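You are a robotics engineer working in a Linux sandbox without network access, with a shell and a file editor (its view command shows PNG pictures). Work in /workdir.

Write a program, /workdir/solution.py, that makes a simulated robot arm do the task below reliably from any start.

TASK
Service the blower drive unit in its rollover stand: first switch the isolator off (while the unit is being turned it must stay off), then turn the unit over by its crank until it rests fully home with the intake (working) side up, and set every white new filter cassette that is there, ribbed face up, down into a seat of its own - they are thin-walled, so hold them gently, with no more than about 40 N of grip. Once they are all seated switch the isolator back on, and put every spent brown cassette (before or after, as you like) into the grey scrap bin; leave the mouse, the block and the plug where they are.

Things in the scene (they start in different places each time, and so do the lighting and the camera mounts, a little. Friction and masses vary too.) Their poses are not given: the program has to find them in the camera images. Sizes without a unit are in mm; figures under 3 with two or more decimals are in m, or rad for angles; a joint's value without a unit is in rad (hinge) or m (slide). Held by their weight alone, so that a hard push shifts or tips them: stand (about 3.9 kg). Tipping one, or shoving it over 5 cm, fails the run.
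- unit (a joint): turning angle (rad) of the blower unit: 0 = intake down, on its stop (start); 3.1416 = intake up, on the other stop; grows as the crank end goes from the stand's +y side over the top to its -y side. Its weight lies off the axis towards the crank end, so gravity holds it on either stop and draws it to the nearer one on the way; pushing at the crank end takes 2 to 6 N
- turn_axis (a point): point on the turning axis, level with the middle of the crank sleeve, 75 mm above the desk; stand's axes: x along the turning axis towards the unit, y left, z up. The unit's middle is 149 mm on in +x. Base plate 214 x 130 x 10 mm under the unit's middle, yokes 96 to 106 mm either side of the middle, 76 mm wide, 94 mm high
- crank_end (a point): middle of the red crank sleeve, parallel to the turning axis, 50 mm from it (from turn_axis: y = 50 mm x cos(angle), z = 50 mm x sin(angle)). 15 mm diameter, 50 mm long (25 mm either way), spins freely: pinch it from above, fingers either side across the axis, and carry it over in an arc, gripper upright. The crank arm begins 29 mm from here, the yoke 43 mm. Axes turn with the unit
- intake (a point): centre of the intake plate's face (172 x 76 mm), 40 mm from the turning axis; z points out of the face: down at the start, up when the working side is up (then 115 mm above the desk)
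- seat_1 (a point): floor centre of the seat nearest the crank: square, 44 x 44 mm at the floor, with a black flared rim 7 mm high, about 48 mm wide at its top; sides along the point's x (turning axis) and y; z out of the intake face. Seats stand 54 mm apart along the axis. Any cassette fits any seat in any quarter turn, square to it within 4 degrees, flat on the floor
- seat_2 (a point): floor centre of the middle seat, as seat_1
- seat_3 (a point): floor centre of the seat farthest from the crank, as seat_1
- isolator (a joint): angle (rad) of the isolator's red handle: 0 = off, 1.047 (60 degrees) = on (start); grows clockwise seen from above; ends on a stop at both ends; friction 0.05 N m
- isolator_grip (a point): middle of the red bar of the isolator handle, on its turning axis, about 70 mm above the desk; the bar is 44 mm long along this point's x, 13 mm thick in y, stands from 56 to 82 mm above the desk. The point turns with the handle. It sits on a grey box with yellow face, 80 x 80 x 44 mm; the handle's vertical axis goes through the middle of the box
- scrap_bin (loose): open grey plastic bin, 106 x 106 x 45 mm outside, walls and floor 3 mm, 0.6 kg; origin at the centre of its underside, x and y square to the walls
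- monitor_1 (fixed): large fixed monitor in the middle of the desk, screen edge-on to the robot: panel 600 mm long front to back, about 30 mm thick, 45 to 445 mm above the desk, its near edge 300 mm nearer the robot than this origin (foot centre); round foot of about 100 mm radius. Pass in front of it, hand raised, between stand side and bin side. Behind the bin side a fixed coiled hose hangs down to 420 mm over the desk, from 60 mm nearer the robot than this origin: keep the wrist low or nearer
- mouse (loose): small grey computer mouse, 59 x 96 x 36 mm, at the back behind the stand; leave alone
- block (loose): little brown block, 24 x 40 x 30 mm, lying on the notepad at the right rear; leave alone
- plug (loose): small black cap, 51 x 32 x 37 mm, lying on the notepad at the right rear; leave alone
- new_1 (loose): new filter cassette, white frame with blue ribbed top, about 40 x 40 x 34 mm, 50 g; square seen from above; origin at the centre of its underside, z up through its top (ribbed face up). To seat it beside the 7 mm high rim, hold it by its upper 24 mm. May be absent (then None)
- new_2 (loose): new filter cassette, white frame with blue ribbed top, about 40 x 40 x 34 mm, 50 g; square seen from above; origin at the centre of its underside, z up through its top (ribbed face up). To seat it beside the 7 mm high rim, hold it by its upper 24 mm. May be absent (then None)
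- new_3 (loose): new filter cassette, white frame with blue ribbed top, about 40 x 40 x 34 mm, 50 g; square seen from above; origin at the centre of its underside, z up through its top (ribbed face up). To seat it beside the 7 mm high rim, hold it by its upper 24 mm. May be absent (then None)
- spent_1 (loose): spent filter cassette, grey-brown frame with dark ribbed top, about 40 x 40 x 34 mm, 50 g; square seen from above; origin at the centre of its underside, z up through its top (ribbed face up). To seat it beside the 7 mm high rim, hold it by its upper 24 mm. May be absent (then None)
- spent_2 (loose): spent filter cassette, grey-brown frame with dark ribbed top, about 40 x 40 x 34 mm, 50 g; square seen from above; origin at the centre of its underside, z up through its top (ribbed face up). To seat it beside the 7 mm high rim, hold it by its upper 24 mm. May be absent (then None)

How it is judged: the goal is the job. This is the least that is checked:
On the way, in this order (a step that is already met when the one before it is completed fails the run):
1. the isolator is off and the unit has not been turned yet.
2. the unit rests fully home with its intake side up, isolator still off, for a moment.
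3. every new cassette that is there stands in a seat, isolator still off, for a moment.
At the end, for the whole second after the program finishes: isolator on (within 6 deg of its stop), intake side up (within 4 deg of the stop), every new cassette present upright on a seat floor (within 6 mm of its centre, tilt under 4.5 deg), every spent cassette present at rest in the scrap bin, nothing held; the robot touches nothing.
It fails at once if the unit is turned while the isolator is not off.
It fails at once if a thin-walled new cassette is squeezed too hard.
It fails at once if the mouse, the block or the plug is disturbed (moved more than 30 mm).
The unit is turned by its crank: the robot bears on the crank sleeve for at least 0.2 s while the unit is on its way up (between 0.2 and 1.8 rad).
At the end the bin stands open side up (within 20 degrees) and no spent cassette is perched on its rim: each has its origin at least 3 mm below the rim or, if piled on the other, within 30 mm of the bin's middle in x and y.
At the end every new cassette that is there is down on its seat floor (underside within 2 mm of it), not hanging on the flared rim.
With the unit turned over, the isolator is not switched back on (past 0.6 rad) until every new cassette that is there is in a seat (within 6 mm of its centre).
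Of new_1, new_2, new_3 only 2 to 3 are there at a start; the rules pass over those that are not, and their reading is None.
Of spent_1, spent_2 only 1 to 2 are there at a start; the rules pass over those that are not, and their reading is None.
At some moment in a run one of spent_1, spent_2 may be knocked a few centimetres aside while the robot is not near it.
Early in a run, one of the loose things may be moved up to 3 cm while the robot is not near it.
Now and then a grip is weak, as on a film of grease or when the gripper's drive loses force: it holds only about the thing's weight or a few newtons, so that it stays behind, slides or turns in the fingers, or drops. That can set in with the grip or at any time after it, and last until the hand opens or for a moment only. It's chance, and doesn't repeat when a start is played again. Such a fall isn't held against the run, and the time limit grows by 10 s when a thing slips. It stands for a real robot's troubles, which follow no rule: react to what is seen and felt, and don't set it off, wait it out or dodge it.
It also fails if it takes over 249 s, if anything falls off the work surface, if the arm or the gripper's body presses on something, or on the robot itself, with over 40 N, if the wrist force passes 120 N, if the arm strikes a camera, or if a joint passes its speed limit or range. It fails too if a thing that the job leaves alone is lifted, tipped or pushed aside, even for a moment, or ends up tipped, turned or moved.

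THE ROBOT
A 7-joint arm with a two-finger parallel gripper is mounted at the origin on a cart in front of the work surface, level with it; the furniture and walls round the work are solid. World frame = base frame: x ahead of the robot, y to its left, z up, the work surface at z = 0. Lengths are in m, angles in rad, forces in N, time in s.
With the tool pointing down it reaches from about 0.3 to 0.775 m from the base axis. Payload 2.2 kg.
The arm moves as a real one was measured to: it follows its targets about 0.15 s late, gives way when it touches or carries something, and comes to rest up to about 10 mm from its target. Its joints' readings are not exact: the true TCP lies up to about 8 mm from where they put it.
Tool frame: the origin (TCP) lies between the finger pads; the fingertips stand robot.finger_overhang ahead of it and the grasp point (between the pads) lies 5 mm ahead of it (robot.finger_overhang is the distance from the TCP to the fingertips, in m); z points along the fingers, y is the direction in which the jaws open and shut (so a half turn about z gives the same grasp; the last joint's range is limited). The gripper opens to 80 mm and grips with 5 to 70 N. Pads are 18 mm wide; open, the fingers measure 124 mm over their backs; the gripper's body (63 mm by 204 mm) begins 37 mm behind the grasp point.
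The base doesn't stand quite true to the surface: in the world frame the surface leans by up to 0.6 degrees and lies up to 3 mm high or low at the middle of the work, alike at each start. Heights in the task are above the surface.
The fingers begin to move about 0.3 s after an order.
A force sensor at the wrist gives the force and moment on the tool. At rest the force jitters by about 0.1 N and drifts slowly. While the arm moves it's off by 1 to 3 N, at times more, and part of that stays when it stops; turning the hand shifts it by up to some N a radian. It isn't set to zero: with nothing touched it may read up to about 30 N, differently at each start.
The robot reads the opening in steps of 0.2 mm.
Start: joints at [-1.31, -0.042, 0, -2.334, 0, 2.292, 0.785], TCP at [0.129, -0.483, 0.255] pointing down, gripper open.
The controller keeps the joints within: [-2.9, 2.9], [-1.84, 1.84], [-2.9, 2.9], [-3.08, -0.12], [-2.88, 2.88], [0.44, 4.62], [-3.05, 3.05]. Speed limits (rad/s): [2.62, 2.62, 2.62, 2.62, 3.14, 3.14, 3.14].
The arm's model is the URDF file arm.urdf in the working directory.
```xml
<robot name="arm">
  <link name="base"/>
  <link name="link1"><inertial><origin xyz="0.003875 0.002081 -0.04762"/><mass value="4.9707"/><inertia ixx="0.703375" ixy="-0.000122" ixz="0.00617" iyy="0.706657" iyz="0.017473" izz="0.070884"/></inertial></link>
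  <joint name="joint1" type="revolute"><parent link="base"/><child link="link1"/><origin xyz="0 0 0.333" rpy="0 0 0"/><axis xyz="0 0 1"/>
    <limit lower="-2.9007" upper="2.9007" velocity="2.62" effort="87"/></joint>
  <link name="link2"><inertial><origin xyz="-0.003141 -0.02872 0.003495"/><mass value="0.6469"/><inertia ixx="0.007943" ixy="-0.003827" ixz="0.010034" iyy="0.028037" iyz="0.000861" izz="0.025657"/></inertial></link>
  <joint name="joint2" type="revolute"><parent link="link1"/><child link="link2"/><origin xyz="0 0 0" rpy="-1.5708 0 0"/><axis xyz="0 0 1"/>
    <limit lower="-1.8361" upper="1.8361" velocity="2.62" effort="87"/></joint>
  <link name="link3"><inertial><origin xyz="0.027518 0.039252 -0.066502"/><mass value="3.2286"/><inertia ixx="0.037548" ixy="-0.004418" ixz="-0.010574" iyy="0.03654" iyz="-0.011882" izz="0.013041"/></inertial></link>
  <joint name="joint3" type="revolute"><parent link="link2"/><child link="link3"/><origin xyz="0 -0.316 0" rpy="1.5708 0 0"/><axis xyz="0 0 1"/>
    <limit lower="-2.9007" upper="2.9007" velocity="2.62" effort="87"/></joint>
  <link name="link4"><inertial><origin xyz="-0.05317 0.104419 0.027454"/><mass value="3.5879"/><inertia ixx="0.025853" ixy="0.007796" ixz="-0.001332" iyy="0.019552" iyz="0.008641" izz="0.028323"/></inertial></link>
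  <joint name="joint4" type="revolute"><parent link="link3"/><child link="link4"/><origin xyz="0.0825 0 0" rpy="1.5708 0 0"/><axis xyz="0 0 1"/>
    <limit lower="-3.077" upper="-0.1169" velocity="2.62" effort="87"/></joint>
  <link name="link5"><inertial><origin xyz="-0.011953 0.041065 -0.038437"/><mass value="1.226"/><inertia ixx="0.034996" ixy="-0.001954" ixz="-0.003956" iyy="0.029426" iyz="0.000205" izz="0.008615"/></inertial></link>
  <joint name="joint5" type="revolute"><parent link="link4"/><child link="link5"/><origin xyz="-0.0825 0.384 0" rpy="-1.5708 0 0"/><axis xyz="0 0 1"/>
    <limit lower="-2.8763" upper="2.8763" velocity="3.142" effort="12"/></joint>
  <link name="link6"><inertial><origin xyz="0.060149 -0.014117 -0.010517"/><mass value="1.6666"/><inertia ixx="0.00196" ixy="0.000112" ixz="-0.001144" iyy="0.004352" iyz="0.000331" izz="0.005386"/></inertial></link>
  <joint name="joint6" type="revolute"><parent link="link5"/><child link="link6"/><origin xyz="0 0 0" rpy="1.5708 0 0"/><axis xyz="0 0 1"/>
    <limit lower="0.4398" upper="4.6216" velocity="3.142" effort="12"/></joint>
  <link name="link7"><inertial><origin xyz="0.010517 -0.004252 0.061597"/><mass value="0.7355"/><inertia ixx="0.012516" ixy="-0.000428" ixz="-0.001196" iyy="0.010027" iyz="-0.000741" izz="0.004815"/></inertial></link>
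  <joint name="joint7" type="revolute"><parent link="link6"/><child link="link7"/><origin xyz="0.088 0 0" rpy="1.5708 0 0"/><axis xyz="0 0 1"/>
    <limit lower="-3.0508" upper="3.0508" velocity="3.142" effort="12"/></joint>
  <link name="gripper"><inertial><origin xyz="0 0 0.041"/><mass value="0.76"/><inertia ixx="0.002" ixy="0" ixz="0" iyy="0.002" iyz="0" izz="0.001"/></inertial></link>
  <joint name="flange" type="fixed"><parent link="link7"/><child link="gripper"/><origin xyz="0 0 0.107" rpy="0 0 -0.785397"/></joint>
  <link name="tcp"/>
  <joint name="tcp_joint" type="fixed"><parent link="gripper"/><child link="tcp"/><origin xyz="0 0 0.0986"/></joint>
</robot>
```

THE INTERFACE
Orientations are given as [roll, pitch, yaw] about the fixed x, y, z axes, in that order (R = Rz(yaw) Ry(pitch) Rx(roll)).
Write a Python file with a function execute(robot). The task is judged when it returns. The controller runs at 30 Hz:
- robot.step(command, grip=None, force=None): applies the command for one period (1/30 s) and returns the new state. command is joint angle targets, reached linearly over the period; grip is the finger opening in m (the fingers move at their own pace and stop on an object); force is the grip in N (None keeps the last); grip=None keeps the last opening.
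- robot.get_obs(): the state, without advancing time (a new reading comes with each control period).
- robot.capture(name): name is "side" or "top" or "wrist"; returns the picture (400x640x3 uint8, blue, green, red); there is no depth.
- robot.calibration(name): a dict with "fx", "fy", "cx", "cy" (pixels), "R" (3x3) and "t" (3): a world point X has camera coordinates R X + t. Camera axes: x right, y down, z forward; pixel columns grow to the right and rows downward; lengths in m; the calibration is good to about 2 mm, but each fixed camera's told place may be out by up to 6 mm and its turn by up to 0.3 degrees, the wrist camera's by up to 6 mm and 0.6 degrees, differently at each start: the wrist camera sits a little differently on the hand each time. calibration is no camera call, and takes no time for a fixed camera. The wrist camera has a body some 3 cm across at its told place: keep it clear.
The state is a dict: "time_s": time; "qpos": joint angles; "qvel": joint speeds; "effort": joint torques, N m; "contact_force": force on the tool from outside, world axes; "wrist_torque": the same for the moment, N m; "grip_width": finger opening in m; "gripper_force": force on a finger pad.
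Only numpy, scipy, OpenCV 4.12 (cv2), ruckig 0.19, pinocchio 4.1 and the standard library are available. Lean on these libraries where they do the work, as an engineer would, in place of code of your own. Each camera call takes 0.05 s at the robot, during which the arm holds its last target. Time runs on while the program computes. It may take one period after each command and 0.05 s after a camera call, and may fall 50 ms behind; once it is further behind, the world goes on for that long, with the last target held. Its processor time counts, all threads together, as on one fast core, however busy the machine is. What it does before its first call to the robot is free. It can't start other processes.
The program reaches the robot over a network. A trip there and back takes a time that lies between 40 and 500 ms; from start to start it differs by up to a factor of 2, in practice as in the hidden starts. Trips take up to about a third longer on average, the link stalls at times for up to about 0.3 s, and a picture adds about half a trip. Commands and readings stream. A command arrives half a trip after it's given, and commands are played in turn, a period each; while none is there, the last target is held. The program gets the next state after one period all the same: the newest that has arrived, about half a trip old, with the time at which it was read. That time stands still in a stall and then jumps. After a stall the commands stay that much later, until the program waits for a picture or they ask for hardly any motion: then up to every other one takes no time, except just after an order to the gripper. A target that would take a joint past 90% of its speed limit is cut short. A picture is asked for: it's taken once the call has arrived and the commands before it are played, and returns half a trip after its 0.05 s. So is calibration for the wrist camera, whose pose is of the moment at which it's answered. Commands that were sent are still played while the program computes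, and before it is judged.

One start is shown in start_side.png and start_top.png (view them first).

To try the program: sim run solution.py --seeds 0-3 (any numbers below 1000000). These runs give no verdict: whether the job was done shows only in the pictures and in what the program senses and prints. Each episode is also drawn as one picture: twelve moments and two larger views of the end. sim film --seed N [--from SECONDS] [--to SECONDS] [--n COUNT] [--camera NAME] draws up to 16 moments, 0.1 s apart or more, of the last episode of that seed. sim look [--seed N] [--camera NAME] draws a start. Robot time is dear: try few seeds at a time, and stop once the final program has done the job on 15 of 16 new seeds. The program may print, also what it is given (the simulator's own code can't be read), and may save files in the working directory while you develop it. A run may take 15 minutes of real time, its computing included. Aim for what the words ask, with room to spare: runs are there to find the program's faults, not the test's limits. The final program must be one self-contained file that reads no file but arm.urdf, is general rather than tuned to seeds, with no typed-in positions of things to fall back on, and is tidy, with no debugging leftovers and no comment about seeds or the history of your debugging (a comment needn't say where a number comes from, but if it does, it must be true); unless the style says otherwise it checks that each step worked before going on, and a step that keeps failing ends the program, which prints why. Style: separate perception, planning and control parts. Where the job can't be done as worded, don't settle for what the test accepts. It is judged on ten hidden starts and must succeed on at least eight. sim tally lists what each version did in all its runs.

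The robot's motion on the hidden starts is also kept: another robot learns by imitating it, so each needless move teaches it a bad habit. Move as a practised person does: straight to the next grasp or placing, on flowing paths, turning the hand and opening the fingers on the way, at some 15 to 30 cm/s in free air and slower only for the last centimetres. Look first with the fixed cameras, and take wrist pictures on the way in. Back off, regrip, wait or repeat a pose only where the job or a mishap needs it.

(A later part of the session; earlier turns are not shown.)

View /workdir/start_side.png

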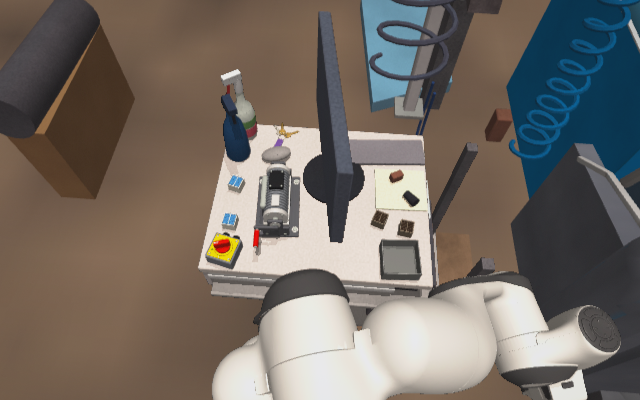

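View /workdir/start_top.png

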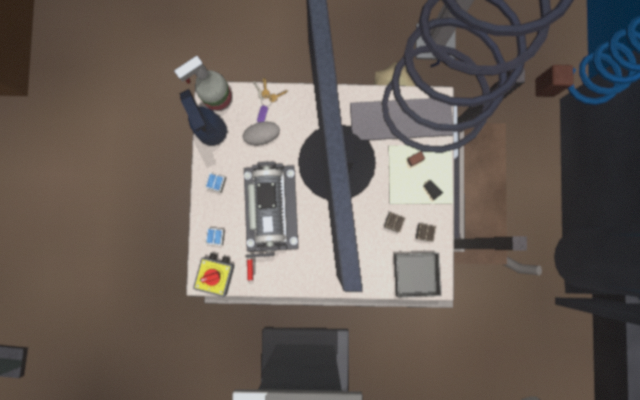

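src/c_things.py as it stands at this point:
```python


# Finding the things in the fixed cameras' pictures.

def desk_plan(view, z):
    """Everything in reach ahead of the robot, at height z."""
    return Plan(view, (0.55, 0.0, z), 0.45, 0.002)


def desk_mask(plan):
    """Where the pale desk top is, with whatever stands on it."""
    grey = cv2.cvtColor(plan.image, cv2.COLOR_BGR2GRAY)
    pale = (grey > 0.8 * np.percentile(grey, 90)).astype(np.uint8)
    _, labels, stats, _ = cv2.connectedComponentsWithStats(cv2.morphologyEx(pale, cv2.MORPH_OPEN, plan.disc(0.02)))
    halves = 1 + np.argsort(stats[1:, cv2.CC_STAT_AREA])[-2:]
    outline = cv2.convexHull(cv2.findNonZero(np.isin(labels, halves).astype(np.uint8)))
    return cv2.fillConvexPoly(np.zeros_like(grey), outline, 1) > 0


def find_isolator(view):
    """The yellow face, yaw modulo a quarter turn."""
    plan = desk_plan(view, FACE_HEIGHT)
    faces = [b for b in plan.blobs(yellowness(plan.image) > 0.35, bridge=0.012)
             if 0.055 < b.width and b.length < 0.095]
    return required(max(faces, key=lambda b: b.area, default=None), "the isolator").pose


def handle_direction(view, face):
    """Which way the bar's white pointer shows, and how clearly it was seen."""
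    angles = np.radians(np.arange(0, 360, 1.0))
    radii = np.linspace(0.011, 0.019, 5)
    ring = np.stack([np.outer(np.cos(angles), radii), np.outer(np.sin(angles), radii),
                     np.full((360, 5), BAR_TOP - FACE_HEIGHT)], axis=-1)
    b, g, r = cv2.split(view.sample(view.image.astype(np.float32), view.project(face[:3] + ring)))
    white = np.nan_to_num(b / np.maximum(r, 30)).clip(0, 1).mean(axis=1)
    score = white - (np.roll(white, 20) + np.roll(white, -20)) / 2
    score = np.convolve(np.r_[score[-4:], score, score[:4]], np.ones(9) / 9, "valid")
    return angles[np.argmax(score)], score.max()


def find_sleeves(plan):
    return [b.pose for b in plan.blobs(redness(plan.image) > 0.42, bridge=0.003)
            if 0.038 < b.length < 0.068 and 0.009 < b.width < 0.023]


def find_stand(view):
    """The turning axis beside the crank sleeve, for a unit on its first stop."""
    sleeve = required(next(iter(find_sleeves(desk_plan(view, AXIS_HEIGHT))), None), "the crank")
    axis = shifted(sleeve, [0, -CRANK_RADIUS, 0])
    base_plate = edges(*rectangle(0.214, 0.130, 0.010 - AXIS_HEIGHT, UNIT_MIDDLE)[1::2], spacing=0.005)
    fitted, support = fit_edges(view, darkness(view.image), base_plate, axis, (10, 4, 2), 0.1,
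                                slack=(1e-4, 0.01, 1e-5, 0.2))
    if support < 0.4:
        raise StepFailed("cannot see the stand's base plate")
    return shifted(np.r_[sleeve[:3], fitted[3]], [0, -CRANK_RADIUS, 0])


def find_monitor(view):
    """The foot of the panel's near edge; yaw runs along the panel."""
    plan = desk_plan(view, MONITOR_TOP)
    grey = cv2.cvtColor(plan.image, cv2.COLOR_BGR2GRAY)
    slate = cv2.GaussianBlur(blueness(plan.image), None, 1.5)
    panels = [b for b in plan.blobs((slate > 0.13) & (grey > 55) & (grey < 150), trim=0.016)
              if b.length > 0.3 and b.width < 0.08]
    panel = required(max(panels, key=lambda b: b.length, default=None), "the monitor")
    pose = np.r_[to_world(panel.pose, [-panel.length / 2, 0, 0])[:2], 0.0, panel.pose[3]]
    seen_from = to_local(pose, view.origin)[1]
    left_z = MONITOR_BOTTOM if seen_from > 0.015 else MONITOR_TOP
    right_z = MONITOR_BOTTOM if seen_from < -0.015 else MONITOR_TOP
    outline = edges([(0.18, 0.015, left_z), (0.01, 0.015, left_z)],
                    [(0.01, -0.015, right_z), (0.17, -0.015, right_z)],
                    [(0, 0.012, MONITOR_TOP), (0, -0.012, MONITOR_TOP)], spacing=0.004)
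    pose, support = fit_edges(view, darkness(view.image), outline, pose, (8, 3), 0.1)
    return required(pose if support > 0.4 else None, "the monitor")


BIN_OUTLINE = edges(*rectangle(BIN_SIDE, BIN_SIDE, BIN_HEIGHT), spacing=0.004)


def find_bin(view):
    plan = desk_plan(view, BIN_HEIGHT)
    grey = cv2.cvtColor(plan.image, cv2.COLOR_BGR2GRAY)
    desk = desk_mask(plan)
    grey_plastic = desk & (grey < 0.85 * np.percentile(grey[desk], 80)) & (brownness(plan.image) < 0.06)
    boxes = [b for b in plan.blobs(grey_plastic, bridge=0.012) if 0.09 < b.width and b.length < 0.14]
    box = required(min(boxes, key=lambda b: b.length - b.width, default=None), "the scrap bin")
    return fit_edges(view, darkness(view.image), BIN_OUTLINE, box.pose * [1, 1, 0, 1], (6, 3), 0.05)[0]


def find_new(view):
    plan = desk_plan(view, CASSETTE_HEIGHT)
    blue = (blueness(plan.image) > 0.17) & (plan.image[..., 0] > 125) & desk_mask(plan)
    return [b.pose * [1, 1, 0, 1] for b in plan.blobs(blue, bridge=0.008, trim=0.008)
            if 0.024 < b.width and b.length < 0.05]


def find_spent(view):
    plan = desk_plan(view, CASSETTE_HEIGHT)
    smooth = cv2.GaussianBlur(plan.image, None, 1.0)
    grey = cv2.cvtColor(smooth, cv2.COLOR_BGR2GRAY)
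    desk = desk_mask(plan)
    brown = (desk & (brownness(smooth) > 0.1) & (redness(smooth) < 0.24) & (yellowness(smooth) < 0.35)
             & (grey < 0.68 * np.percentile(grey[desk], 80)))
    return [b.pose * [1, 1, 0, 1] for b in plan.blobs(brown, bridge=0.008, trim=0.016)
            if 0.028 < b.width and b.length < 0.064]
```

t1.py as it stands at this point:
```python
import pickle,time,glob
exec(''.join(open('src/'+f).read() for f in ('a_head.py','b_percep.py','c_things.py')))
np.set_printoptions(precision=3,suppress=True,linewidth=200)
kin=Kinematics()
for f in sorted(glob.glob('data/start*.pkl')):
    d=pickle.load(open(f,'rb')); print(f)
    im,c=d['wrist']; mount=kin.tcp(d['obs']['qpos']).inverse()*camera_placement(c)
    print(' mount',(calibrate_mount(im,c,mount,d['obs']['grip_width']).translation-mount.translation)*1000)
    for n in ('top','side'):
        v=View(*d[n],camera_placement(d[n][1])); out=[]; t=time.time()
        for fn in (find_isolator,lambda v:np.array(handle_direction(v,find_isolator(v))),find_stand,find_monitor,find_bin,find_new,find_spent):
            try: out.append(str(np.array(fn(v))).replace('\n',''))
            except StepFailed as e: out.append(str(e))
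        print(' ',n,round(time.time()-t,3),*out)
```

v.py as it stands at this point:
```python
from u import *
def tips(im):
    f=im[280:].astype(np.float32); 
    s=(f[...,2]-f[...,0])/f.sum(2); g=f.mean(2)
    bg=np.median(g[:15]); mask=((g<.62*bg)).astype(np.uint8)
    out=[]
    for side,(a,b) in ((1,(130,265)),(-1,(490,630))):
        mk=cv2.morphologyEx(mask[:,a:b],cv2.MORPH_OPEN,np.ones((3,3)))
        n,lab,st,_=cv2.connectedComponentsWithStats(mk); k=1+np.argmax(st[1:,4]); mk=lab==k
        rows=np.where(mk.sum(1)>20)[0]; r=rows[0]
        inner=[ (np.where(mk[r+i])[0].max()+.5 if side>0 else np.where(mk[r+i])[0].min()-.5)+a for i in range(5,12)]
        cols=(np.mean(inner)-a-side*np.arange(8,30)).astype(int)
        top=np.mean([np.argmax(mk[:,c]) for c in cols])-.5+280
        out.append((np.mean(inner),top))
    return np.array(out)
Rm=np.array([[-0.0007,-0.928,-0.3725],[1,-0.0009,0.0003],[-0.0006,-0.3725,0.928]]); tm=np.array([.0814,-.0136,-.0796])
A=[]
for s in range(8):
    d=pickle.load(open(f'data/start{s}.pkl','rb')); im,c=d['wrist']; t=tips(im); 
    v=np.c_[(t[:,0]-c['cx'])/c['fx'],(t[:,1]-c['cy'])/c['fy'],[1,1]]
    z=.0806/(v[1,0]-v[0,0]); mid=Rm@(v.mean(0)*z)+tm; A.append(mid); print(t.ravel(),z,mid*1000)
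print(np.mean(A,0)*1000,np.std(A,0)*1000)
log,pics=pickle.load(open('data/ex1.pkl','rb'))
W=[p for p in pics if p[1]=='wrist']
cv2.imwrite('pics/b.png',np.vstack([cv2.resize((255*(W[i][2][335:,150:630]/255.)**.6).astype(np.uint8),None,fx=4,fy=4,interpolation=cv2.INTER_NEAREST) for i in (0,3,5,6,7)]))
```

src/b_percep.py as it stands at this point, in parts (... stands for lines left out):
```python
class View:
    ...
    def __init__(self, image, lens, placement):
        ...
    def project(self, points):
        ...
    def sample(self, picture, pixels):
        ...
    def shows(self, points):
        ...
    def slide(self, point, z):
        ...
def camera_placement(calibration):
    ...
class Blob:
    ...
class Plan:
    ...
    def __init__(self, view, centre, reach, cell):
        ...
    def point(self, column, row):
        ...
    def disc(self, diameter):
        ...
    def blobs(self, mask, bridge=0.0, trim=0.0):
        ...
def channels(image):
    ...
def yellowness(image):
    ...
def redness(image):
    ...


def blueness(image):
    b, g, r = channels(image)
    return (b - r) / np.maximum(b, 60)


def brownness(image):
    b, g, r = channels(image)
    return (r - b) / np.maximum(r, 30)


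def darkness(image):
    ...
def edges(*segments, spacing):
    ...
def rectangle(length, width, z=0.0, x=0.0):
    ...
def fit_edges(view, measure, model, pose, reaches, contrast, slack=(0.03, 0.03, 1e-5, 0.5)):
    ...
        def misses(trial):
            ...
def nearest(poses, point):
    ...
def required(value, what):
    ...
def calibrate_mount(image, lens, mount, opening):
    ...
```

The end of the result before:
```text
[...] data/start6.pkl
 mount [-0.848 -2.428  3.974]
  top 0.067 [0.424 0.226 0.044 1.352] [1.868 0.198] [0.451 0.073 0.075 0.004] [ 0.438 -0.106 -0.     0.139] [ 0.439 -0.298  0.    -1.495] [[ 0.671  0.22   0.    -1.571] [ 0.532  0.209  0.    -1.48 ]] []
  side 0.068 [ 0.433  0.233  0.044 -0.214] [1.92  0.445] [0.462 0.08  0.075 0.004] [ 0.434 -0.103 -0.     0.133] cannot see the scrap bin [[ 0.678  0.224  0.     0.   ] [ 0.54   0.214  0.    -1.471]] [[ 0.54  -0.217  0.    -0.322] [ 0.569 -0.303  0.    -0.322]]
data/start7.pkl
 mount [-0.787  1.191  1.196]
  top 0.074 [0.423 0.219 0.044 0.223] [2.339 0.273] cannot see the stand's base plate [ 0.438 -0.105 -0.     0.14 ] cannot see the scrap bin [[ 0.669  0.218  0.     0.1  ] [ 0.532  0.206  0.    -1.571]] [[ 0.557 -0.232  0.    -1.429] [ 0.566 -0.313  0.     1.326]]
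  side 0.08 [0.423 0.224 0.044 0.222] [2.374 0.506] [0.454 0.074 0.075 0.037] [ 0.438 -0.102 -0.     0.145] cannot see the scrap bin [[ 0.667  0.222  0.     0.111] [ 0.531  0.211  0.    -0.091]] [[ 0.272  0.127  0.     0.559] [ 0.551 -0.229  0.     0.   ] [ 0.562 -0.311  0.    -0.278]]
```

```bash
cd /workdir; cat > src/c_things.py <<'E'


# Finding the things. `near` narrows the search to a close look round a known place.

@dataclass
class Desk:
    outline: np.ndarray  # corners (4, 2)
    height: float = 0.0  # as the arm reckons it

    def mask(self, plan):
        corners = np.round((self.outline - plan.corner[:2]) / plan.cell).astype(np.int32)
        return cv2.fillConvexPoly(np.zeros(plan.image.shape[:2], np.uint8), corners, 1) > 0


def plan_of(view, z, near=None, reach=0.09):
    if near is None:
        return Plan(view, (0.55, 0.0, z), 0.42, 0.002)  # all that is in reach ahead of the robot
    return Plan(view, (near[0], near[1], z), reach, reach / 150)


def balanced(plan, desk):
    """The plan's picture scaled so that the bare desk is a neutral grey of 200."""
    pixels = plan.image[desk.mask(plan)][::7]
    grey = pixels.sum(axis=1)
    if len(grey) == 0 or grey.max() == 0:
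        return plan.image
    white = np.median(pixels[grey >= np.percentile(grey, 65)], axis=0)
    return cv2.transform(plan.image, np.diag(200 / np.maximum(white, 1)))


def find_desk(view):
    plan = Plan(view, (0.6, 0.0, 0.0), 0.5, 0.004)
    grey = cv2.cvtColor(plan.image, cv2.COLOR_BGR2GRAY)
    halves = plan.blobs(grey > 0.8 * np.percentile(grey, 90), trim=0.024)
    corners = [to_world(b.pose, [i * b.length / 2, j * b.width / 2, 0])[:2]
               for b in halves if b.area > 0.03 for i in (-1, 1) for j in (-1, 1)]
    if not corners:
        raise StepFailed("cannot see the desk")
    return Desk(cv2.boxPoints(cv2.minAreaRect(np.float32(corners))))


def find_isolator(view, near=None):
    """The middle of the yellow face; yaw modulo a quarter turn. A close look measures its height too."""
    plan = plan_of(view, FACE_HEIGHT if near is None else near[2], near)
    faces = [b for b in plan.blobs(yellowness(plan.image) > 0.35, bridge=0.006)
             if 0.05 < b.width and b.length < 0.095]
    face = required(max(faces, key=lambda b: b.area, default=None), "the isolator")
    if near is None:
        return face.pose
    pose, support = fit_edges(view, yellowness(view.image), edges(*rectangle(FACE_SIDE, FACE_SIDE), spacing=0.003),
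                              face.pose, (12, 4, 2), 0.15, FREE_HEIGHT)
    return required(pose if support > 0.5 else None, "the isolator's face")


def handle_direction(view, face):
    """Which way the white pointer on the isolator's bar shows."""
    angles = np.radians(np.arange(0, 360, 1.0))
    radii = np.linspace(0.011, 0.019, 5)
    ring = np.stack([np.outer(np.cos(angles), radii), np.outer(np.sin(angles), radii),
                     np.full((360, 5), BAR_TOP - FACE_HEIGHT)], axis=-1)
    b, _, r = cv2.split(view.sample(view.image.astype(np.float32), view.project(face[:3] + ring)))
    white = np.nan_to_num(b / np.maximum(r, 30)).clip(0, 1).mean(axis=1)
    score = white - (np.roll(white, 20) + np.roll(white, -20)) / 2
    score = np.convolve(np.r_[score[-4:], score, score[:4]], np.ones(9) / 9, "valid")
    return required(angles[np.argmax(score)] if score.max() > 0.1 else None, "the isolator's pointer")


def find_sleeve(view, z, near=None):
    plan = plan_of(view, z, near, 0.11)
    sleeves = [b for b in plan.blobs(redness(plan.image) > 0.42, bridge=0.003)
               if 0.038 < b.length < 0.068 and 0.009 < b.width < 0.023]
    return required(max(sleeves, key=lambda b: b.area, default=None), "the crank sleeve").pose


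def find_stand(view):
    """The turning axis level with the crank sleeve, for a unit on its first stop."""
    sleeve = find_sleeve(view, AXIS_HEIGHT)
    plate_sides = edges(*rectangle(0.214, 0.130, 0.010 - AXIS_HEIGHT, UNIT_MIDDLE)[1::2], spacing=0.005)
    dark = darkness(view.image)
    fits = [fit_edges(view, dark, plate_sides, shifted(sleeve + [0, 0, 0, turn], [0, -CRANK_RADIUS, 0]),
                      (5, 2), 0.1, (1e-4, 0.01, 1e-5, 0.2)) for turn in (-0.08, 0.0, 0.08)]
    fitted, support = max(fits, key=lambda fit: fit[1])
    if support < 0.4:
        raise StepFailed("cannot see the stand's base plate")
    return shifted(np.r_[sleeve[:3], fitted[3]], [0, -CRANK_RADIUS, 0])


def find_monitor(view):
    """The point on the desk under the panel's near edge; yaw runs along the panel."""
    plan = plan_of(view, MONITOR_TOP)
    grey = cv2.cvtColor(plan.image, cv2.COLOR_BGR2GRAY)
    slate = cv2.GaussianBlur(blueness(plan.image), None, 1.5)
    panels = [b for b in plan.blobs((slate > 0.11) & (grey > 50) & (grey < 160), trim=0.016)
              if b.length > 0.3 and b.width < 0.08]
    panel = required(max(panels, key=lambda b: b.length, default=None), "the monitor")
    pose = np.r_[to_world(panel.pose, [-panel.length / 2, 0, 0])[:2], 0.0, panel.pose[3]]
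    seen_from = to_local(pose, view.origin)[1]
    left_z = MONITOR_BOTTOM if seen_from > 0.015 else MONITOR_TOP
    right_z = MONITOR_BOTTOM if seen_from < -0.015 else MONITOR_TOP
    outline = edges([(0.18, 0.015, left_z), (0.01, 0.015, left_z)],
                    [(0.01, -0.015, right_z), (0.17, -0.015, right_z)],
                    [(0, 0.012, MONITOR_TOP), (0, -0.012, MONITOR_TOP)], spacing=0.004)
    pose, support = fit_edges(view, darkness(view.image), outline, pose, (8, 3), 0.1)
    return required(pose if support > 0.4 else None, "the monitor")


def box_outline(view, pose, side, height, spacing):
    """The level edges of an upright square box that bound it in this view."""
    eye = to_local(pose, view.origin)
    facing = np.array([eye[0], eye[1], -eye[0], -eye[1]]) > side / 2
    return edges(*[rectangle(side, side, 0.0 if faces else height)[i] for i, faces in enumerate(facing)],
                 spacing=spacing)


def find_bin(view, desk, near, reach):
    """Matches the bin's dark walls with a square frame, then fits its outline."""
    plan = Plan(view, (near[0], near[1], desk.height + BIN_HEIGHT), reach, 0.0025)
    dark = darkness(plan.image)
    span = np.arange(-32, 33) * plan.cell
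    x, y = np.meshgrid(span, span)
    best = (-1.0, None)
    for yaw in np.radians(np.arange(-45, 45, 6)):
        ring = np.maximum(np.abs(x * np.cos(yaw) + y * np.sin(yaw)), np.abs(y * np.cos(yaw) - x * np.sin(yaw)))
        walls = (np.abs(ring - BIN_SIDE / 2 + 0.003) < 0.004).astype(np.float32)
        beside = (np.abs(ring - BIN_SIDE / 2 - 0.007) < 0.004) + (np.abs(ring - BIN_SIDE / 2 + 0.018) < 0.004) * 0.5
        match = cv2.matchTemplate(dark, np.float32(walls / walls.sum() - beside / beside.sum()), cv2.TM_CCORR)
        _, score, _, (column, row) = cv2.minMaxLoc(match)
        if score > best[0]:
            best = (score, np.r_[plan.point(column + 32, row + 32)[:2], desk.height, yaw])
    pose = required(best[1] if best[0] > 0.12 else None, "the scrap bin")
    pixel = np.linalg.norm(view.origin - pose[:3]) / view.matrix[0, 0]
    pose, support = fit_edges(view, darkness(view.image), box_outline(view, pose, BIN_SIDE, BIN_HEIGHT, 0.004),
                              pose, (max(3, 0.008 / pixel), 3), 0.08)
    return required(pose if support > 0.4 else None, "the scrap bin")


def find_new(view, desk):
    plan = plan_of(view, CASSETTE_HEIGHT)
    image = balanced(plan, desk)
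    blue = (blueness(image) > 0.17) & (image[..., 0] > 105) & desk.mask(plan)
    return [b.pose * [1, 1, 0, 1] for b in plan.blobs(blue, bridge=0.008, trim=0.008)
            if 0.024 < b.width and b.length < 0.05]


def find_spent(view, desk, near=None):
    plan = plan_of(view, desk.height + CASSETTE_HEIGHT, near, 0.11)
    image = cv2.GaussianBlur(balanced(plan, desk), None, 1.0)
    brown = (desk.mask(plan) & (brownness(image) > 0.07) & (redness(image) < 0.25) & (yellowness(image) < 0.35)
             & (cv2.cvtColor(image, cv2.COLOR_BGR2GRAY) < 140))
    found = [np.r_[b.pose[:2], desk.height, b.pose[3]] for b in plan.blobs(brown, bridge=0.008, trim=0.016)
             if 0.028 < b.width and b.length < 0.07]
    if near is None:
        return found
    measure = cv2.GaussianBlur(brownness(view.image), None, 1.0) + 0.2 * darkness(view.image)
    return [fit_edges(view, measure, box_outline(view, pose, CASSETTE_SIDE, CASSETTE_HEIGHT, 0.003),
                      pose, (16, 8, 3), 0.05)[0] for pose in found]
E
sed -i 's/^def fit_edges(view, measure, model, pose, reaches, contrast, slack=.*$/KNOWN_HEIGHT = (0.03, 0.03, 1e-5, 0.5)\nFREE_HEIGHT = (0.03, 0.03, 0.03, 0.5)\n\n\ndef fit_edges(view, measure, model, pose, reaches, contrast, slack=KNOWN_HEIGHT):/' src/b_percep.py
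cat > t1.py <<'E'
import pickle,time,glob
exec(''.join(open('src/'+f).read() for f in ('a_head.py','b_percep.py','c_things.py')))
np.set_printoptions(precision=3,suppress=True,linewidth=200)
kin=Kinematics()
def tr(fn,*a):
    try: return str(np.array(fn(*a))).replace('\n','')
    except StepFailed as e: return str(e)
for f in sorted(glob.glob('data/start*.pkl')):
    d=pickle.load(open(f,'rb')); 
    desk=find_desk(View(*d['top'],camera_placement(d['top'][1]))); print(f,desk.outline.ravel())
    for n in ('top','side'):
        v=View(*d[n],camera_placement(d[n][1])); t=time.time()
        out=[tr(find_stand,v),tr(find_monitor,v),tr(find_bin,v,desk,(.55,-.3),.25),tr(find_new,v,desk),tr(find_spent,v,desk)]
        print(' ',n,round(time.time()-t,3),*out)
log,pics=pickle.load(open('data/ex1.pkl','rb'))
W={p[0]:p for p in pics if p[1]=='wrist'}
p=W['start']; mount=calibrate_mount(p[2],p[3],kin.tcp(p[4]['qpos']).inverse()*camera_placement(p[3]),p[4]['grip_width'])
V={k:View(p[2],p[3],kin.tcp(p[4]['qpos'])*mount) for k,p in W.items()}
np.set_printoptions(precision=4)
for k in ('iso','iso2','crank','c1'):
    print(k,tr(find_isolator,V[k],(.44,.222,.044)),tr(lambda:handle_direction(V[k],find_isolator(V[k],(.44,.222,.044)))),tr(find_sleeve,V[k],.075,(.44,.12)))
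for k in('bin','spent'): print(k,tr(find_bin,V[k],desk,(.44,-.27),.13),tr(find_spent,V[k],desk,(.56,-.23)))
E
python t1.py
```

```text
data/start0.pkl [ 0.378 -0.386  0.934 -0.386  0.934  0.286  0.378  0.286]
  top 0.066 [0.447 0.073 0.075 0.045] [ 0.442 -0.104 -0.     0.136] [ 0.444 -0.271 -0.    -0.001] [[ 0.672  0.217  0.    -1.446] [ 0.538  0.217  0.    -1.46 ] [ 0.601  0.209  0.    -1.292]] [[ 0.563 -0.226  0.     1.249]]
  side 0.057 [0.441 0.075 0.075 0.047] cannot see the monitor [ 0.434 -0.267 -0.    -0.003] [[ 0.66   0.22   0.    -1.571] [ 0.528  0.219  0.    -1.446] [ 0.59   0.211  0.     0.278]] [[ 0.546 -0.221  0.    -0.322]]
data/start1.pkl [ 0.378 -0.378  0.926 -0.378  0.926  0.29   0.378  0.29 ]
  top 0.065 [0.448 0.076 0.075 0.072] [ 0.436 -0.098  0.     0.139] [ 0.443 -0.272 -0.    -0.092] [[ 0.521  0.227  0.    -0.111] [ 0.662  0.216  0.     1.326] [ 0.415 -0.118  0.    -1.153]] [[ 0.569 -0.215  0.     1.352] [ 0.541 -0.295  0.     1.249]]
  side 0.059 [0.454 0.064 0.075 0.068] cannot see the monitor [ 0.445 -0.282  0.    -0.066] [[0.527 0.216 0.    1.48 ] [0.666 0.205 0.    1.326]] [[ 0.566 -0.225  0.    -0.245] [ 0.538 -0.306  0.    -0.322]]
data/start2.pkl [ 0.147 -0.278  0.73  -0.529  1.037  0.184  0.454  0.436]
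  top 0.056 [0.448 0.073 0.075 0.04 ] [ 0.442 -0.104  0.     0.138] [ 0.455 -0.295 -0.     0.053] [[ 0.532  0.213  0.    -1.48 ] [ 0.672  0.212  0.    -1.446] [ 0.599  0.211  0.    -1.571]] [[ 0.572 -0.224  0.     1.326]]
  side 0.054 [0.453 0.079 0.075 0.042] cannot see the monitor [ 0.457 -0.29  -0.     0.066] [[ 0.533  0.22   0.     0.1  ] [ 0.674  0.219  0.     0.083] [ 0.602  0.218  0.    -1.571] [ 0.745 -0.101  0.    -0.1  ]] [[ 0.242 -0.166  0.     0.322] [ 0.568 -0.217  0.    -0.197]]
data/start3.pkl [ 0.37  -0.39   0.93  -0.39   0.93   0.278  0.37   0.278]
  top 0.062 [0.454 0.063 0.075 0.04 ] [ 0.439 -0.109 -0.     0.137] [ 0.439 -0.303 -0.     0.079] [[ 0.527  0.214  0.    -1.571] [ 0.664  0.204  0.     0.197]] [[ 0.57  -0.237  0.    -1.446] [ 0.562 -0.31   0.    -1.326]]
  side 0.062 [0.46  0.067 0.075 0.035] cannot see the monitor [ 0.44  -0.301 -0.     0.07 ] [[ 0.53   0.217  0.     0.077] [ 0.667  0.205  0.     0.245] [ 0.902 -0.093  0.     1.19 ]] [[ 0.566 -0.234  0.     0.111] [ 0.558 -0.307  0.     0.245]]
data/start4.pkl [ 0.362 -0.382  0.922 -0.382  0.922  0.286  0.362  0.286]
  top 0.059 [0.443 0.079 0.075 0.008] [ 0.434 -0.101 -0.     0.133] [ 0.431 -0.268 -0.    -0.031] [[ 0.53   0.223  0.    -1.571] [ 0.592  0.225  0.     1.249] [ 0.66   0.217  0.     1.373]] [[ 0.563 -0.309  0.    -1.571]]
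  side 0.055 [0.447 0.076 0.075 0.003] [ 0.432 -0.107 -0.     0.143] [ 0.435 -0.273 -0.    -0.021] [[ 0.532  0.221  0.    -1.571] [ 0.593  0.223  0.     1.305] [ 0.661  0.216  0.     1.352]] [[ 0.56  -0.311  0.     0.   ]]
data/start5.pkl [ 0.366 -0.39   0.926 -0.39   0.926  0.282  0.366  0.282]
  top 0.063 [0.452 0.058 0.075 0.074] [ 0.438 -0.103 -0.     0.13 ] [ 0.439 -0.303 -0.    -0.062] [[0.664 0.217 0.    0.197] [0.526 0.205 0.    1.326]] [[ 0.546 -0.31   0.    -1.249]]
  side 0.061 [0.455 0.059 0.075 0.085] [ 0.434 -0.106 -0.     0.14 ] [ 0.439 -0.303 -0.    -0.058] [[ 0.665  0.221  0.     0.219] [ 0.527  0.208  0.    -0.245]] [[ 0.54 -0.31  0.   -1.19]]
data/start6.pkl [ 0.382 -0.39   0.93  -0.39   0.93   0.282  0.382  0.282]
  top 0.059 [0.451 0.073 0.075 0.001] [ 0.438 -0.106 -0.     0.14 ] [ 0.438 -0.301 -0.     0.082] [[ 0.671  0.22   0.    -1.571] [ 0.532  0.209  0.    -1.488]] [[ 0.542 -0.223  0.    -0.322] [ 0.572 -0.308  0.    -0.322]]
  side 0.055 [0.462 0.08  0.075 0.001] cannot see the monitor [ 0.442 -0.296 -0.     0.069] [[ 0.678  0.224  0.     0.   ] [ 0.54   0.214  0.    -1.471]] [[ 0.54  -0.217  0.    -0.322] [ 0.568 -0.303  0.    -0.322]]
data/start7.pkl [ 0.382 -0.386  0.93  -0.386  0.93   0.282  0.382  0.282]
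  top 0.06 [0.452 0.07  0.075 0.039] [ 0.438 -0.105 -0.     0.14 ] [ 0.456 -0.272 -0.    -0.061] [[ 0.669  0.218  0.     0.1  ] [ 0.532  0.206  0.    -1.571]] [[ 0.557 -0.232  0.    -1.46 ] [ 0.566 -0.313  0.     1.326]]
  side 0.062 [0.454 0.074 0.075 0.038] [ 0.436 -0.102 -0.     0.145] [ 0.451 -0.268 -0.    -0.069] [[ 0.667  0.222  0.     0.111] [ 0.531  0.211  0.    -0.1  ]] [[ 0.549 -0.229  0.     0.1  ] [ 0.559 -0.31   0.    -0.219]]
iso [ 0.4432  0.2207  0.0549 -1.4358] 2.234021442552742 cannot see the crank sleeve
iso2 cannot see the isolator's face cannot see the isolator's face cannot see the crank sleeve
crank cannot see the isolator's face cannot see the isolator's face [0.4552 0.1222 0.075  0.0588]
c1 [ 0.4453  0.2186  0.052  -1.4357] 2.251474735072685 [0.4486 0.1155 0.075  0.0508]
bin [ 0.4428 -0.2792  0.0013  0.0107] [[ 0.5503 -0.2296  0.     -0.3146]]
spent cannot see the scrap bin [[ 0.5647 -0.2368  0.      1.2108]]
```

```bash
cd /workdir; python - <<'E'
s=open('src/c_things.py').read()
a=s.index("    halves = plan.blobs(grey"); b=s.index("def find_isolator")
s=s[:a]+'''    pale = cv2.morphologyEx(np.uint8(grey > 0.8 * np.percentile(grey, 90)), cv2.MORPH_OPEN, plan.disc(0.024))
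    parts = [outline for outline in cv2.findContours(pale, cv2.RETR_EXTERNAL, cv2.CHAIN_APPROX_SIMPLE)[0]
             if cv2.contourArea(outline) * plan.cell ** 2 > 0.01]
    if not parts:
        raise StepFailed("cannot see the desk")
    return Desk(plan.corner[:2] + plan.cell * cv2.boxPoints(cv2.minAreaRect(np.vstack(parts))))


'''+s[b:]
s=s.replace("blue = (blueness(image) > 0.17) & (image[..., 0] > 105) & desk.mask(plan)","blue = (skyness(image) > 0.1) & (image[..., 0] > 90) & desk.mask(plan)")
open('src/c_things.py','w').write(s)
s=open('src/b_percep.py').read()
s=s.replace('''def brownness''','''def skyness(image):
    """High for the ribs' sky blue, low for slate and navy."""
    b, g, r = channels(image)
    return (np.minimum(b, g) - r) / np.maximum(b, 60)


def brownness''')
open('src/b_percep.py','w').write(s)
E
cat > src/d_plan.py <<'E'


# -------------------------------------------------------------------- planning

FAST, BRISK, SLOW = 0.28, 0.14, 0.05  # m/s: free air, close to things, the last centimetres


def progress(span, speed):
    """Jerk-limited progress from 0 to 1 over a change of hand pose, and the ticks its ramps take."""
    sizes = np.array([np.linalg.norm(span[:3]), abs(span[YAW]), np.hypot(span[ROLL], span[LEAN]), abs(span[SWIVEL])])
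    sizes = np.maximum(sizes, 1e-6)
    request = ruckig.InputParameter(1)
    request.current_position, request.target_position = [0.0], [1.0]
    request.max_velocity = [min(np.array([speed, 1.7, 0.9, 0.9]) / sizes)]
    request.max_acceleration = [min(np.array([0.8, 4.5, 2.5, 2.5]) / sizes)]
    request.max_jerk = [request.max_acceleration[0] / 0.15]
    profile = ruckig.Trajectory(1)
    ruckig.Ruckig(1).calculate(request, profile)
    times = np.minimum(np.arange(DT, profile.duration + DT, DT), profile.duration)
    ramp = min(profile.duration / 2, profile.duration - 1 / request.max_velocity[0])
    return np.array([profile.at_time(t)[0][0] for t in times]), int(ramp / DT)


def flow(start, legs, rounding=1.0):
    """Hand poses, a tick apart, along legs (goal, speed); each leg sets off as the one before slows down."""
    pieces, previous, end, last_ramp = [], start, 0, 0
    for goal, speed in legs:
        shares, ramp = progress(goal - previous, speed)
        begin = end - int(rounding * min(ramp, last_ramp))
        pieces.append((begin, shares, goal - previous))
        previous, end, last_ramp = goal, begin + len(shares), ramp
    path = np.tile(start, (end, 1))
    for begin, shares, span in pieces:
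        path[begin:] += np.outer(np.r_[shares, np.ones(end - begin - len(shares))], span)
    return path


def hand_at(point, yaw, roll=0.0, lean=0.0, swivel=0.0):
    return np.r_[point[:3], roll, lean, yaw, swivel]


def raised(hand, rise):
    return hand + np.r_[rise * UP, np.zeros(4)]


def closest_turn(yaw, wanted, period):
    return wanted + wrap(yaw - wanted, period)


def crank_hand(axis, angle, roll, grip_offset=-0.005):
    """The hand on the crank sleeve, a little towards its free end, camera on the robot's side."""
    point = to_world(axis, [grip_offset, CRANK_RADIUS * np.cos(angle), CRANK_RADIUS * np.sin(angle)])
    return hand_at(point, axis[3] + np.pi, roll)


def crank_arc(axis, final_roll):
    """Over the top and a touch past the far stop; the hand rolls with the sleeve on the way down."""
    sweep = np.pi + 0.02
    shares, _ = progress(np.r_[sweep * CRANK_RADIUS, np.zeros(6)], 0.085)
    shares = (shares + 0.5 - 0.5 * np.cos(np.pi * shares)) / 2
    rolls = final_roll * (0.5 - 0.5 * np.cos(np.pi * np.clip((shares - 0.35) / 0.6, 0, 1)))
    return np.array([crank_hand(axis, sweep * share, roll) for share, roll in zip(shares, rolls)])
E
cat > src/e_ctrl.py <<'E'


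# --------------------------------------------------------------------- control

class Arm:
    """Streams joint targets that make the compliant arm keep to a path.

    The arm's servo is a spring and damper on the joints and on the flange. Each target is set
    off from the path by as much as that spring must stretch to drive the motion and overcome
    the joints' friction; a slow integrator takes up what remains.
    """
    JOINT_SPRING = np.diag([40.0, 30, 50, 25, 35, 25, 10])
    JOINT_DAMPER = np.diag([4.0, 6, 5, 5, 3, 2, 1])
    FLANGE_SPRING = np.diag([750.0, 750, 750, 15, 15, 15])
    FLANGE_DAMPER = np.diag([37.0, 37, 37, 2, 2, 2])
    FRICTION = np.array([1.0, 1.35, 0.75, 0.66, 0.85, 0.82, 0.36])
    OFFSET = np.array([0.0, -1.0, 0.0, 0.7, -0.1, 0.18, 0.0])
    ROTOR_INERTIA = 0.07
    LOWER = np.array([-2.9, -1.84, -2.9, -3.08, -2.88, 0.44, -3.05]) + 0.04
    UPPER = np.array([2.9, 1.84, 2.9, -0.12, 2.88, 4.62, 3.05]) - 0.04
    TOP_SPEED = 0.75 * np.array([2.62, 2.62, 2.62, 2.62, 3.14, 3.14, 3.14])

    def __init__(self, robot, kin):
        self.robot, self.kin = robot, kin
        self.obs = robot.get_obs()
        self.q = np.array(self.obs["qpos"])
        self.recent = deque([self.q, self.q], maxlen=18)
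        self.hand = kin.hand_pose(self.q)
        self.heading = np.zeros(7)  # the way each joint last moved, -1 to 1
        self.trim = np.zeros(7)
        self.order = (None, None)
        self.force_zero = self.tool_force()

    @property
    def opening(self):
        return self.obs["grip_width"]

    def actual(self):
        return self.kin.hand_pose(self.obs["qpos"])

    def tool_force(self):
        return self.kin.tcp(self.obs["qpos"]).rotation.T @ self.obs["contact_force"]

    def felt(self):
        """Force on the tool, in its own axes, since the hand was last free."""
        return self.tool_force() - self.force_zero

    def grip(self, opening, force=None):
        self.order = (float(opening), force)

    def tracking_error(self):
        """From the measured joints to the nearest point of the recent path, however late they are."""
        path = np.array(self.recent)
        steps = np.diff(path, axis=0)
        gaps = self.obs["qpos"] - path[:-1]
        shares = np.clip(np.sum(gaps * steps, axis=1) / (np.sum(steps ** 2, axis=1) + 1e-12), 0, 1)
        errors = shares[:, None] * steps - gaps
        return errors[np.argmin(np.sum(errors ** 2, axis=1))]

    def tick(self, q, velocity, acceleration, free):
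        jac = self.kin.jacobian(q, self.kin.flange_frame)
        spring = self.JOINT_SPRING + jac.T @ self.FLANGE_SPRING @ jac
        damper = self.JOINT_DAMPER + jac.T @ self.FLANGE_DAMPER @ jac
        inertia = pin.crba(self.kin.model, self.kin.data, q) + self.ROTOR_INERTIA * np.eye(7)
        self.heading = np.clip(self.heading + np.clip((q - self.q) / 0.001, -0.6, 0.6), -1, 1)
        if free:
            self.trim = np.clip(self.trim + 1.5 * DT * spring @ self.tracking_error(), -self.FRICTION, self.FRICTION)
            self.force_zero = self.force_zero + np.clip(0.1 * self.felt(), -0.3, 0.3)
        torque = damper @ velocity + inertia @ acceleration + self.FRICTION * self.heading + self.OFFSET + self.trim
        self.obs = self.robot.step(q + np.linalg.solve(spring, torque), *self.order)
        self.order = (None, None)
        self.q = q
        self.recent.append(q)

    def joint_path(self, path):
        """Joint angles for each tick, slowed down if a joint would have to race."""
        joints = [self.q]
        for hand in path:
            q = self.kin.solve(hand, joints[-1])
            if q is None or np.any(q < self.LOWER) or np.any(q > self.UPPER):
                raise StepFailed("a pose on the way is out of the arm's reach")
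            joints.append(q)
        joints = np.array(joints)
        haste = np.max(np.abs(np.diff(joints, axis=0)) / DT / self.TOP_SPEED)
        if haste > 1:
            joints = resample(joints, np.linspace(0, len(path), int(len(path) * haste) + 2))
        return joints

    def play(self, joints, free, watch=None):
        """Returns the index at which watch(ticks left) asked to stop, or None."""
        velocities = np.gradient(np.vstack([joints, joints[-1:]]), DT, axis=0)
        accelerations = np.gradient(velocities, DT, axis=0)
        for i in range(1, len(joints)):
            self.tick(joints[i], velocities[i], accelerations[i], free)
            if watch and watch(len(joints) - 1 - i):
                return i
        return None

    def follow(self, path, free=True, until=None, closing=None, limit=25.0):
        """Runs along a path; brakes and returns False once until() holds.

        closing: a grip force; the fingers are told to shut so that they start as the hand arrives.
        """
        def watch(ticks_left):
            if closing and ticks_left == 7:
                self.grip(0.0, closing)
            return np.linalg.norm(self.felt()) > limit or (until is not None and until())

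        joints = self.joint_path(path)
        stop = self.play(joints, free, watch)
        bumped = stop is not None and np.linalg.norm(self.felt()) > limit
        if bumped:
            self.play(np.linspace(self.q, self.obs["qpos"], 6), False)
        elif stop is not None:
            self.play(resample(joints, stop + np.r_[0, np.cumsum(np.linspace(1, 0, 8)[1:])]), free)
        self.hand = self.kin.hand_pose(self.q)
        if bumped:
            raise StepFailed("the hand met something on its way")
        return stop is None

    def wait(self, seconds, until=None, free=False):
        for _ in range(round(seconds / DT)):
            if until is not None and until():
                return True
            self.tick(self.q, np.zeros(7), np.zeros(7), free)
        return False

    def wait_for_grip(self):
        """Waits until the closing fingers have stopped; returns their opening."""
        widths = deque([np.inf] * 4, maxlen=4)

        def stopped():
            widths.append(self.opening)
            return self.opening < 0.002 or (widths[0] - widths[-1] < 0.0005 and self.obs["gripper_force"] > 3)

        self.wait(1.5, stopped)
        return self.opening

    def release(self, opening):
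        """Opens the fingers and waits until they have let go."""
        held = self.opening
        self.grip(opening)
        if not self.wait(2.0, lambda: self.opening > min(held + 0.003, opening - 0.002)):
            raise StepFailed("the fingers do not open")


def resample(rows, indices):
    return np.column_stack([np.interp(indices, np.arange(len(rows)), column) for column in rows.T])


class Cameras:
    def __init__(self, robot, arm):
        self.robot, self.arm = robot, arm
        self.lenses = {name: robot.calibration(name) for name in ("top", "side", "wrist")}
        told = arm.kin.tcp(robot.get_obs()["qpos"]).inverse() * camera_placement(self.lenses["wrist"])
        self.mount = calibrate_mount(robot.capture("wrist"), self.lenses["wrist"], told, arm.opening)

    def fixed(self, name):
        return View(self.robot.capture(name), self.lenses[name], camera_placement(self.lenses[name]))

    def wrist(self):
        self.arm.wait(2 * DT)
        image = self.robot.capture("wrist")
        self.arm.obs = self.robot.get_obs()
        return View(image, self.lenses["wrist"], self.arm.kin.tcp(self.arm.obs["qpos"]) * self.mount)
E
cat > rec.py <<'E'


# ---- development recorder
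import pickle as _pk, time as _tm, traceback as _tb
_execute=execute
class _Rec:
    def __init__(s,r): s.r=r; s.log=[]; s.pics=[]; s.cal={}; s.finger_overhang=r.finger_overhang; s.calls=[]; s.ref=None
    def get_obs(s): o=s.r.get_obs(); s.calls.append(('obs',o)); return o
    def calibration(s,n): c=s.r.calibration(n); s.cal[n]=c; return c
    def capture(s,n):
        im=s.r.capture(n); o=s.r.get_obs(); s.pics.append((n,im,o,len(s.log))); return im
    def step(s,c,grip=None,force=None):
        o=s.r.step(c,grip,force); s.log.append((np.array(c),o,grip,s.ref)); s.calls.append(('step',o)); return o
_tick=Arm.tick
def _t(self,q,*a,**k):
    self.robot.ref=(q.copy(),self.trim.copy(),self.force_zero.copy(),a[2] if len(a)>2 else None); return _tick(self,q,*a,**k)
Arm.tick=_t
def execute(robot):
    r=_Rec(robot)
    try: _execute(r)
    except Exception: print(_tb.format_exc())
    f='data/run%d.pkl'%(_tm.time_ns()%10**12); print('REC',f)
    _pk.dump(dict(log=r.log,pics=r.pics,cal=r.cal,calls=r.calls),open(f,'wb'))
E
cat > run.sh <<'E'
#!/bin/bash
# usage: run.sh file seeds tag
sim run $1 --seeds $2 > out_$3.txt 2>&1; cat out_$3.txt
python - <<P
import re,os
s=None
for l in open('out_$3.txt'):
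    m=re.match(r'seed (\d+):',l)
    if m: s=m.group(1)
    m=re.search(r'REC (\S+)',l)
    if m: os.rename(m.group(1),'data/$3_%s.pkl'%s)
P
E
chmod +x run.sh
cat > ex2_job.py <<'E'

def execute(robot):
    kin=Kinematics(); arm=Arm(robot,kin); cam=Cameras(robot,arm); PI=np.pi
    top=cam.fixed('top'); side=cam.fixed('side')
    face=find_isolator(top); axis=find_stand(top); mon=find_monitor(top); yaw=handle_direction(side,find_isolator(side))
    go=lambda *legs,**k: arm.follow(flow(arm.hand,legs),**k)
    look=hand_at(face+[0,0,.10,0],yaw)
    arm.grip(.04)
    go((hand_at((.31,-.26,.22),.3),FAST),(hand_at((.31,.08,.2),1.8),FAST),(look,FAST))
    v=cam.wrist(); face=find_isolator(v,face); yaw=handle_direction(v,face); print(face,yaw)
    # calibration views
    for dy,dz,ln in ((-1.5,0,0),(-3.0,0,0),(-3.0,.09,0),(0,.09,0),(1.2,0.0,.25)):
        h=look.copy(); h[YAW]+=dy; h[Z]+=dz; h[LEAN]=ln
        go((h,FAST)); arm.wait(.3,free=True); cam.wrist()
    z0=min(face[2]-FACE_HEIGHT,.01)-.008
    g=hand_at((face[0],face[1],.073+z0),yaw)
    go((raised(g,.04),FAST),(g,SLOW),closing=20); print('w',arm.wait_for_grip())
    g2=g.copy(); g2[YAW]+=ISOLATOR_TRAVEL+.05
    go((g2,SLOW),free=False); arm.wait(.2); print(arm.actual()-g,arm.opening,arm.obs['wrist_torque']); arm.release(.04)
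    s=to_world(axis,[0,.05,0])
    go((raised(g2,.05),BRISK),(hand_at(s+[0.01,.045,.085],PI+axis[3],lean=.1),FAST))
    v=cam.wrist(); sl=find_sleeve(v,AXIS_HEIGHT+z0,s); print(sl,handle_direction(v,face)-yaw)
    axis=shifted(np.r_[sl[:3],axis[3]],[0,-.05,0]); g=crank_hand(axis,0,0)
    go((raised(g,.035),FAST),(g,SLOW),closing=30); print('w',arm.wait_for_grip())
    arc=crank_arc(axis,ROLL_)
    arm.follow(arc,free=False); arm.wait(.2); print(arm.opening,arm.felt()); arm.release(.04)
    h=arm.hand.copy(); h[:3]-=.05*attitude(h)[:,2]
    c=to_world(axis,[UNIT_MIDDLE,0,0])
    arm.grip(.04)
    go((h,BRISK),(hand_at((c[0]-.08,c[1]+.05,.21),PI+axis[3],lean=.2),FAST),(hand_at((c[0]+.04,c[1]+.06,.23),PI+axis[3],lean=.2),FAST)); cam.wrist(); cam.fixed('top');cam.fixed('side')
    go((hand_at((c[0]+.04,c[1]+.13,.2),PI+axis[3],lean=.2),FAST)); cam.wrist()
    go((hand_at((c[0]+.054,c[1],.185),PI+axis[3],lean=.2),FAST)); cam.wrist()
    go((hand_at((c[0]-.054,c[1],.185),PI+axis[3],lean=.2),FAST)); cam.wrist()
    go((hand_at((.33,.1,.25),PI),FAST)); cam.fixed('top'); cam.fixed('side')
ROLL_=-0.3
E
python - <<'E'
exec(open('/workdir/src/a_head.py').read())
print(attitude(np.array([0,0,0,-.3,0,np.pi,0]))[:,2], attitude(np.array([0,0,0,0,.2,np.pi,0]))[:,0])
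E
python t1.py | cut -c1-260 | head -12
```

```text
[ 3.61907875e-17  2.95520207e-01 -9.55336489e-01] [-9.80066578e-01  1.20023540e-16  1.98669331e-01]
data/start0.pkl [ 0.38  -0.384  0.932 -0.384  0.932  0.284  0.38   0.284]
  top 0.069 [0.447 0.073 0.075 0.045] [ 0.442 -0.104 -0.     0.136] [ 0.444 -0.271 -0.    -0.001] [[ 0.672  0.217  0.    -1.446] [ 0.538  0.216  0.    -1.46 ] [ 0.601  0.209  0.    -1.292]] [[ 0.563 -0.226  0.     1.249]]
  side 0.075 [0.441 0.075 0.075 0.047] cannot see the monitor [ 0.434 -0.267 -0.    -0.003] [[ 0.66   0.22   0.    -1.571] [ 0.528  0.219  0.    -1.471] [ 0.59   0.211  0.     0.291]] [[ 0.546 -0.221  0.    -0.322]]
data/start1.pkl [ 0.1   -0.376  0.924 -0.376  0.924  0.288  0.1    0.288]
  top 0.076 [0.448 0.076 0.075 0.072] [ 0.436 -0.098  0.     0.139] [ 0.443 -0.272 -0.    -0.092] [[0.521 0.227 0.    1.471] [0.662 0.216 0.    1.344]] [[ 0.569 -0.215  0.     1.373] [ 0.541 -0.295  0.     1.249]]
  side 0.059 [0.454 0.064 0.075 0.068] cannot see the monitor [ 0.445 -0.282  0.    -0.066] [[0.527 0.216 0.    1.48 ] [0.666 0.204 0.    1.352]] [[ 0.566 -0.225  0.    -0.245] [ 0.538 -0.306  0.    -0.322]]
data/start2.pkl [ 0.1    0.284  0.1   -0.384  0.932 -0.384  0.932  0.284]
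  top 0.057 [0.448 0.073 0.075 0.04 ] [ 0.442 -0.104  0.     0.138] [ 0.455 -0.295 -0.     0.053] [[ 0.532  0.213  0.    -1.48 ] [ 0.672  0.213  0.    -1.46 ] [ 0.599  0.211  0.    -1.571]] [[ 0.572 -0.224  0.     1.326]]
  side 0.056 [0.453 0.079 0.075 0.042] cannot see the monitor [ 0.457 -0.29  -0.     0.066] [[ 0.673  0.22   0.     0.   ] [ 0.533  0.22   0.     0.083] [ 0.602  0.218  0.    -1.571]] [[ 0.242 -0.166  0.     0.322] [ 0.568 -0.216  0.    -0.197]]
data/start3.pkl [ 0.372 -0.388  0.928 -0.388  0.928  0.276  0.372  0.276]
  top 0.06 [0.454 0.063 0.075 0.04 ] [ 0.439 -0.109 -0.     0.137] [ 0.439 -0.303 -0.     0.079] [[0.527 0.214 0.    0.091] [0.664 0.204 0.    0.245]] [[ 0.57  -0.237  0.    -1.446] [ 0.562 -0.31   0.    -1.326]]
  side 0.064 [0.46  0.067 0.075 0.035] cannot see the monitor [ 0.44  -0.301 -0.     0.07 ] [[0.529 0.216 0.    0.   ] [0.667 0.205 0.    0.245]] [[ 0.566 -0.234  0.     0.111] [ 0.558 -0.307  0.     0.245]]
```

```bash
cd /workdir; sed -i 's/Plan(view, (0.6, 0.0, 0.0), 0.5, 0.004)/Plan(view, (0.78, 0.0, 0.0), 0.5, 0.004)/' src/c_things.py; sed -i 's/ROLL_=-0.3/ROLL_=0.45/' ex2_job.py; cat src/[a-e]_*.py ex2_job.py rec.py > ex.py; time ./run.sh ex.py 0 ex2
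```

```text
seed 0: ran (34.47 s, 0.15 s of it while the program computed)
  peaks (forces smoothed over 0.04 s; joint_speed as a share of its limit): {'wrist_N': 11.2, 'joint_speed': 0.6}
  printed:
    [ 0.44345925  0.22071259  0.05527904 -1.43439388] 2.251474735072685
    w 0.012920000000000001
    [ 7.35967910e-04  2.09980376e-03  1.11445187e-03  3.89919311e-04
     -2.65173761e-03  1.07497009e+00  1.88273763e-04] 0.013300000000000001 [ 0.64814068 -0.61544101 -0.4923203 ]
    [0.45248551 0.11953919 0.077      0.04914074] 1.1693705988362009
    w 0.01425
    0.01425 [  7.36780283   2.1518322  -10.48618636]
    REC data/run593325666684.pkl
seed 0 drawn, picture: /workdir/pics/film_11_0.png
1 run

real	0m30.179s
user	0m0.050s
sys	0m0.021s
```

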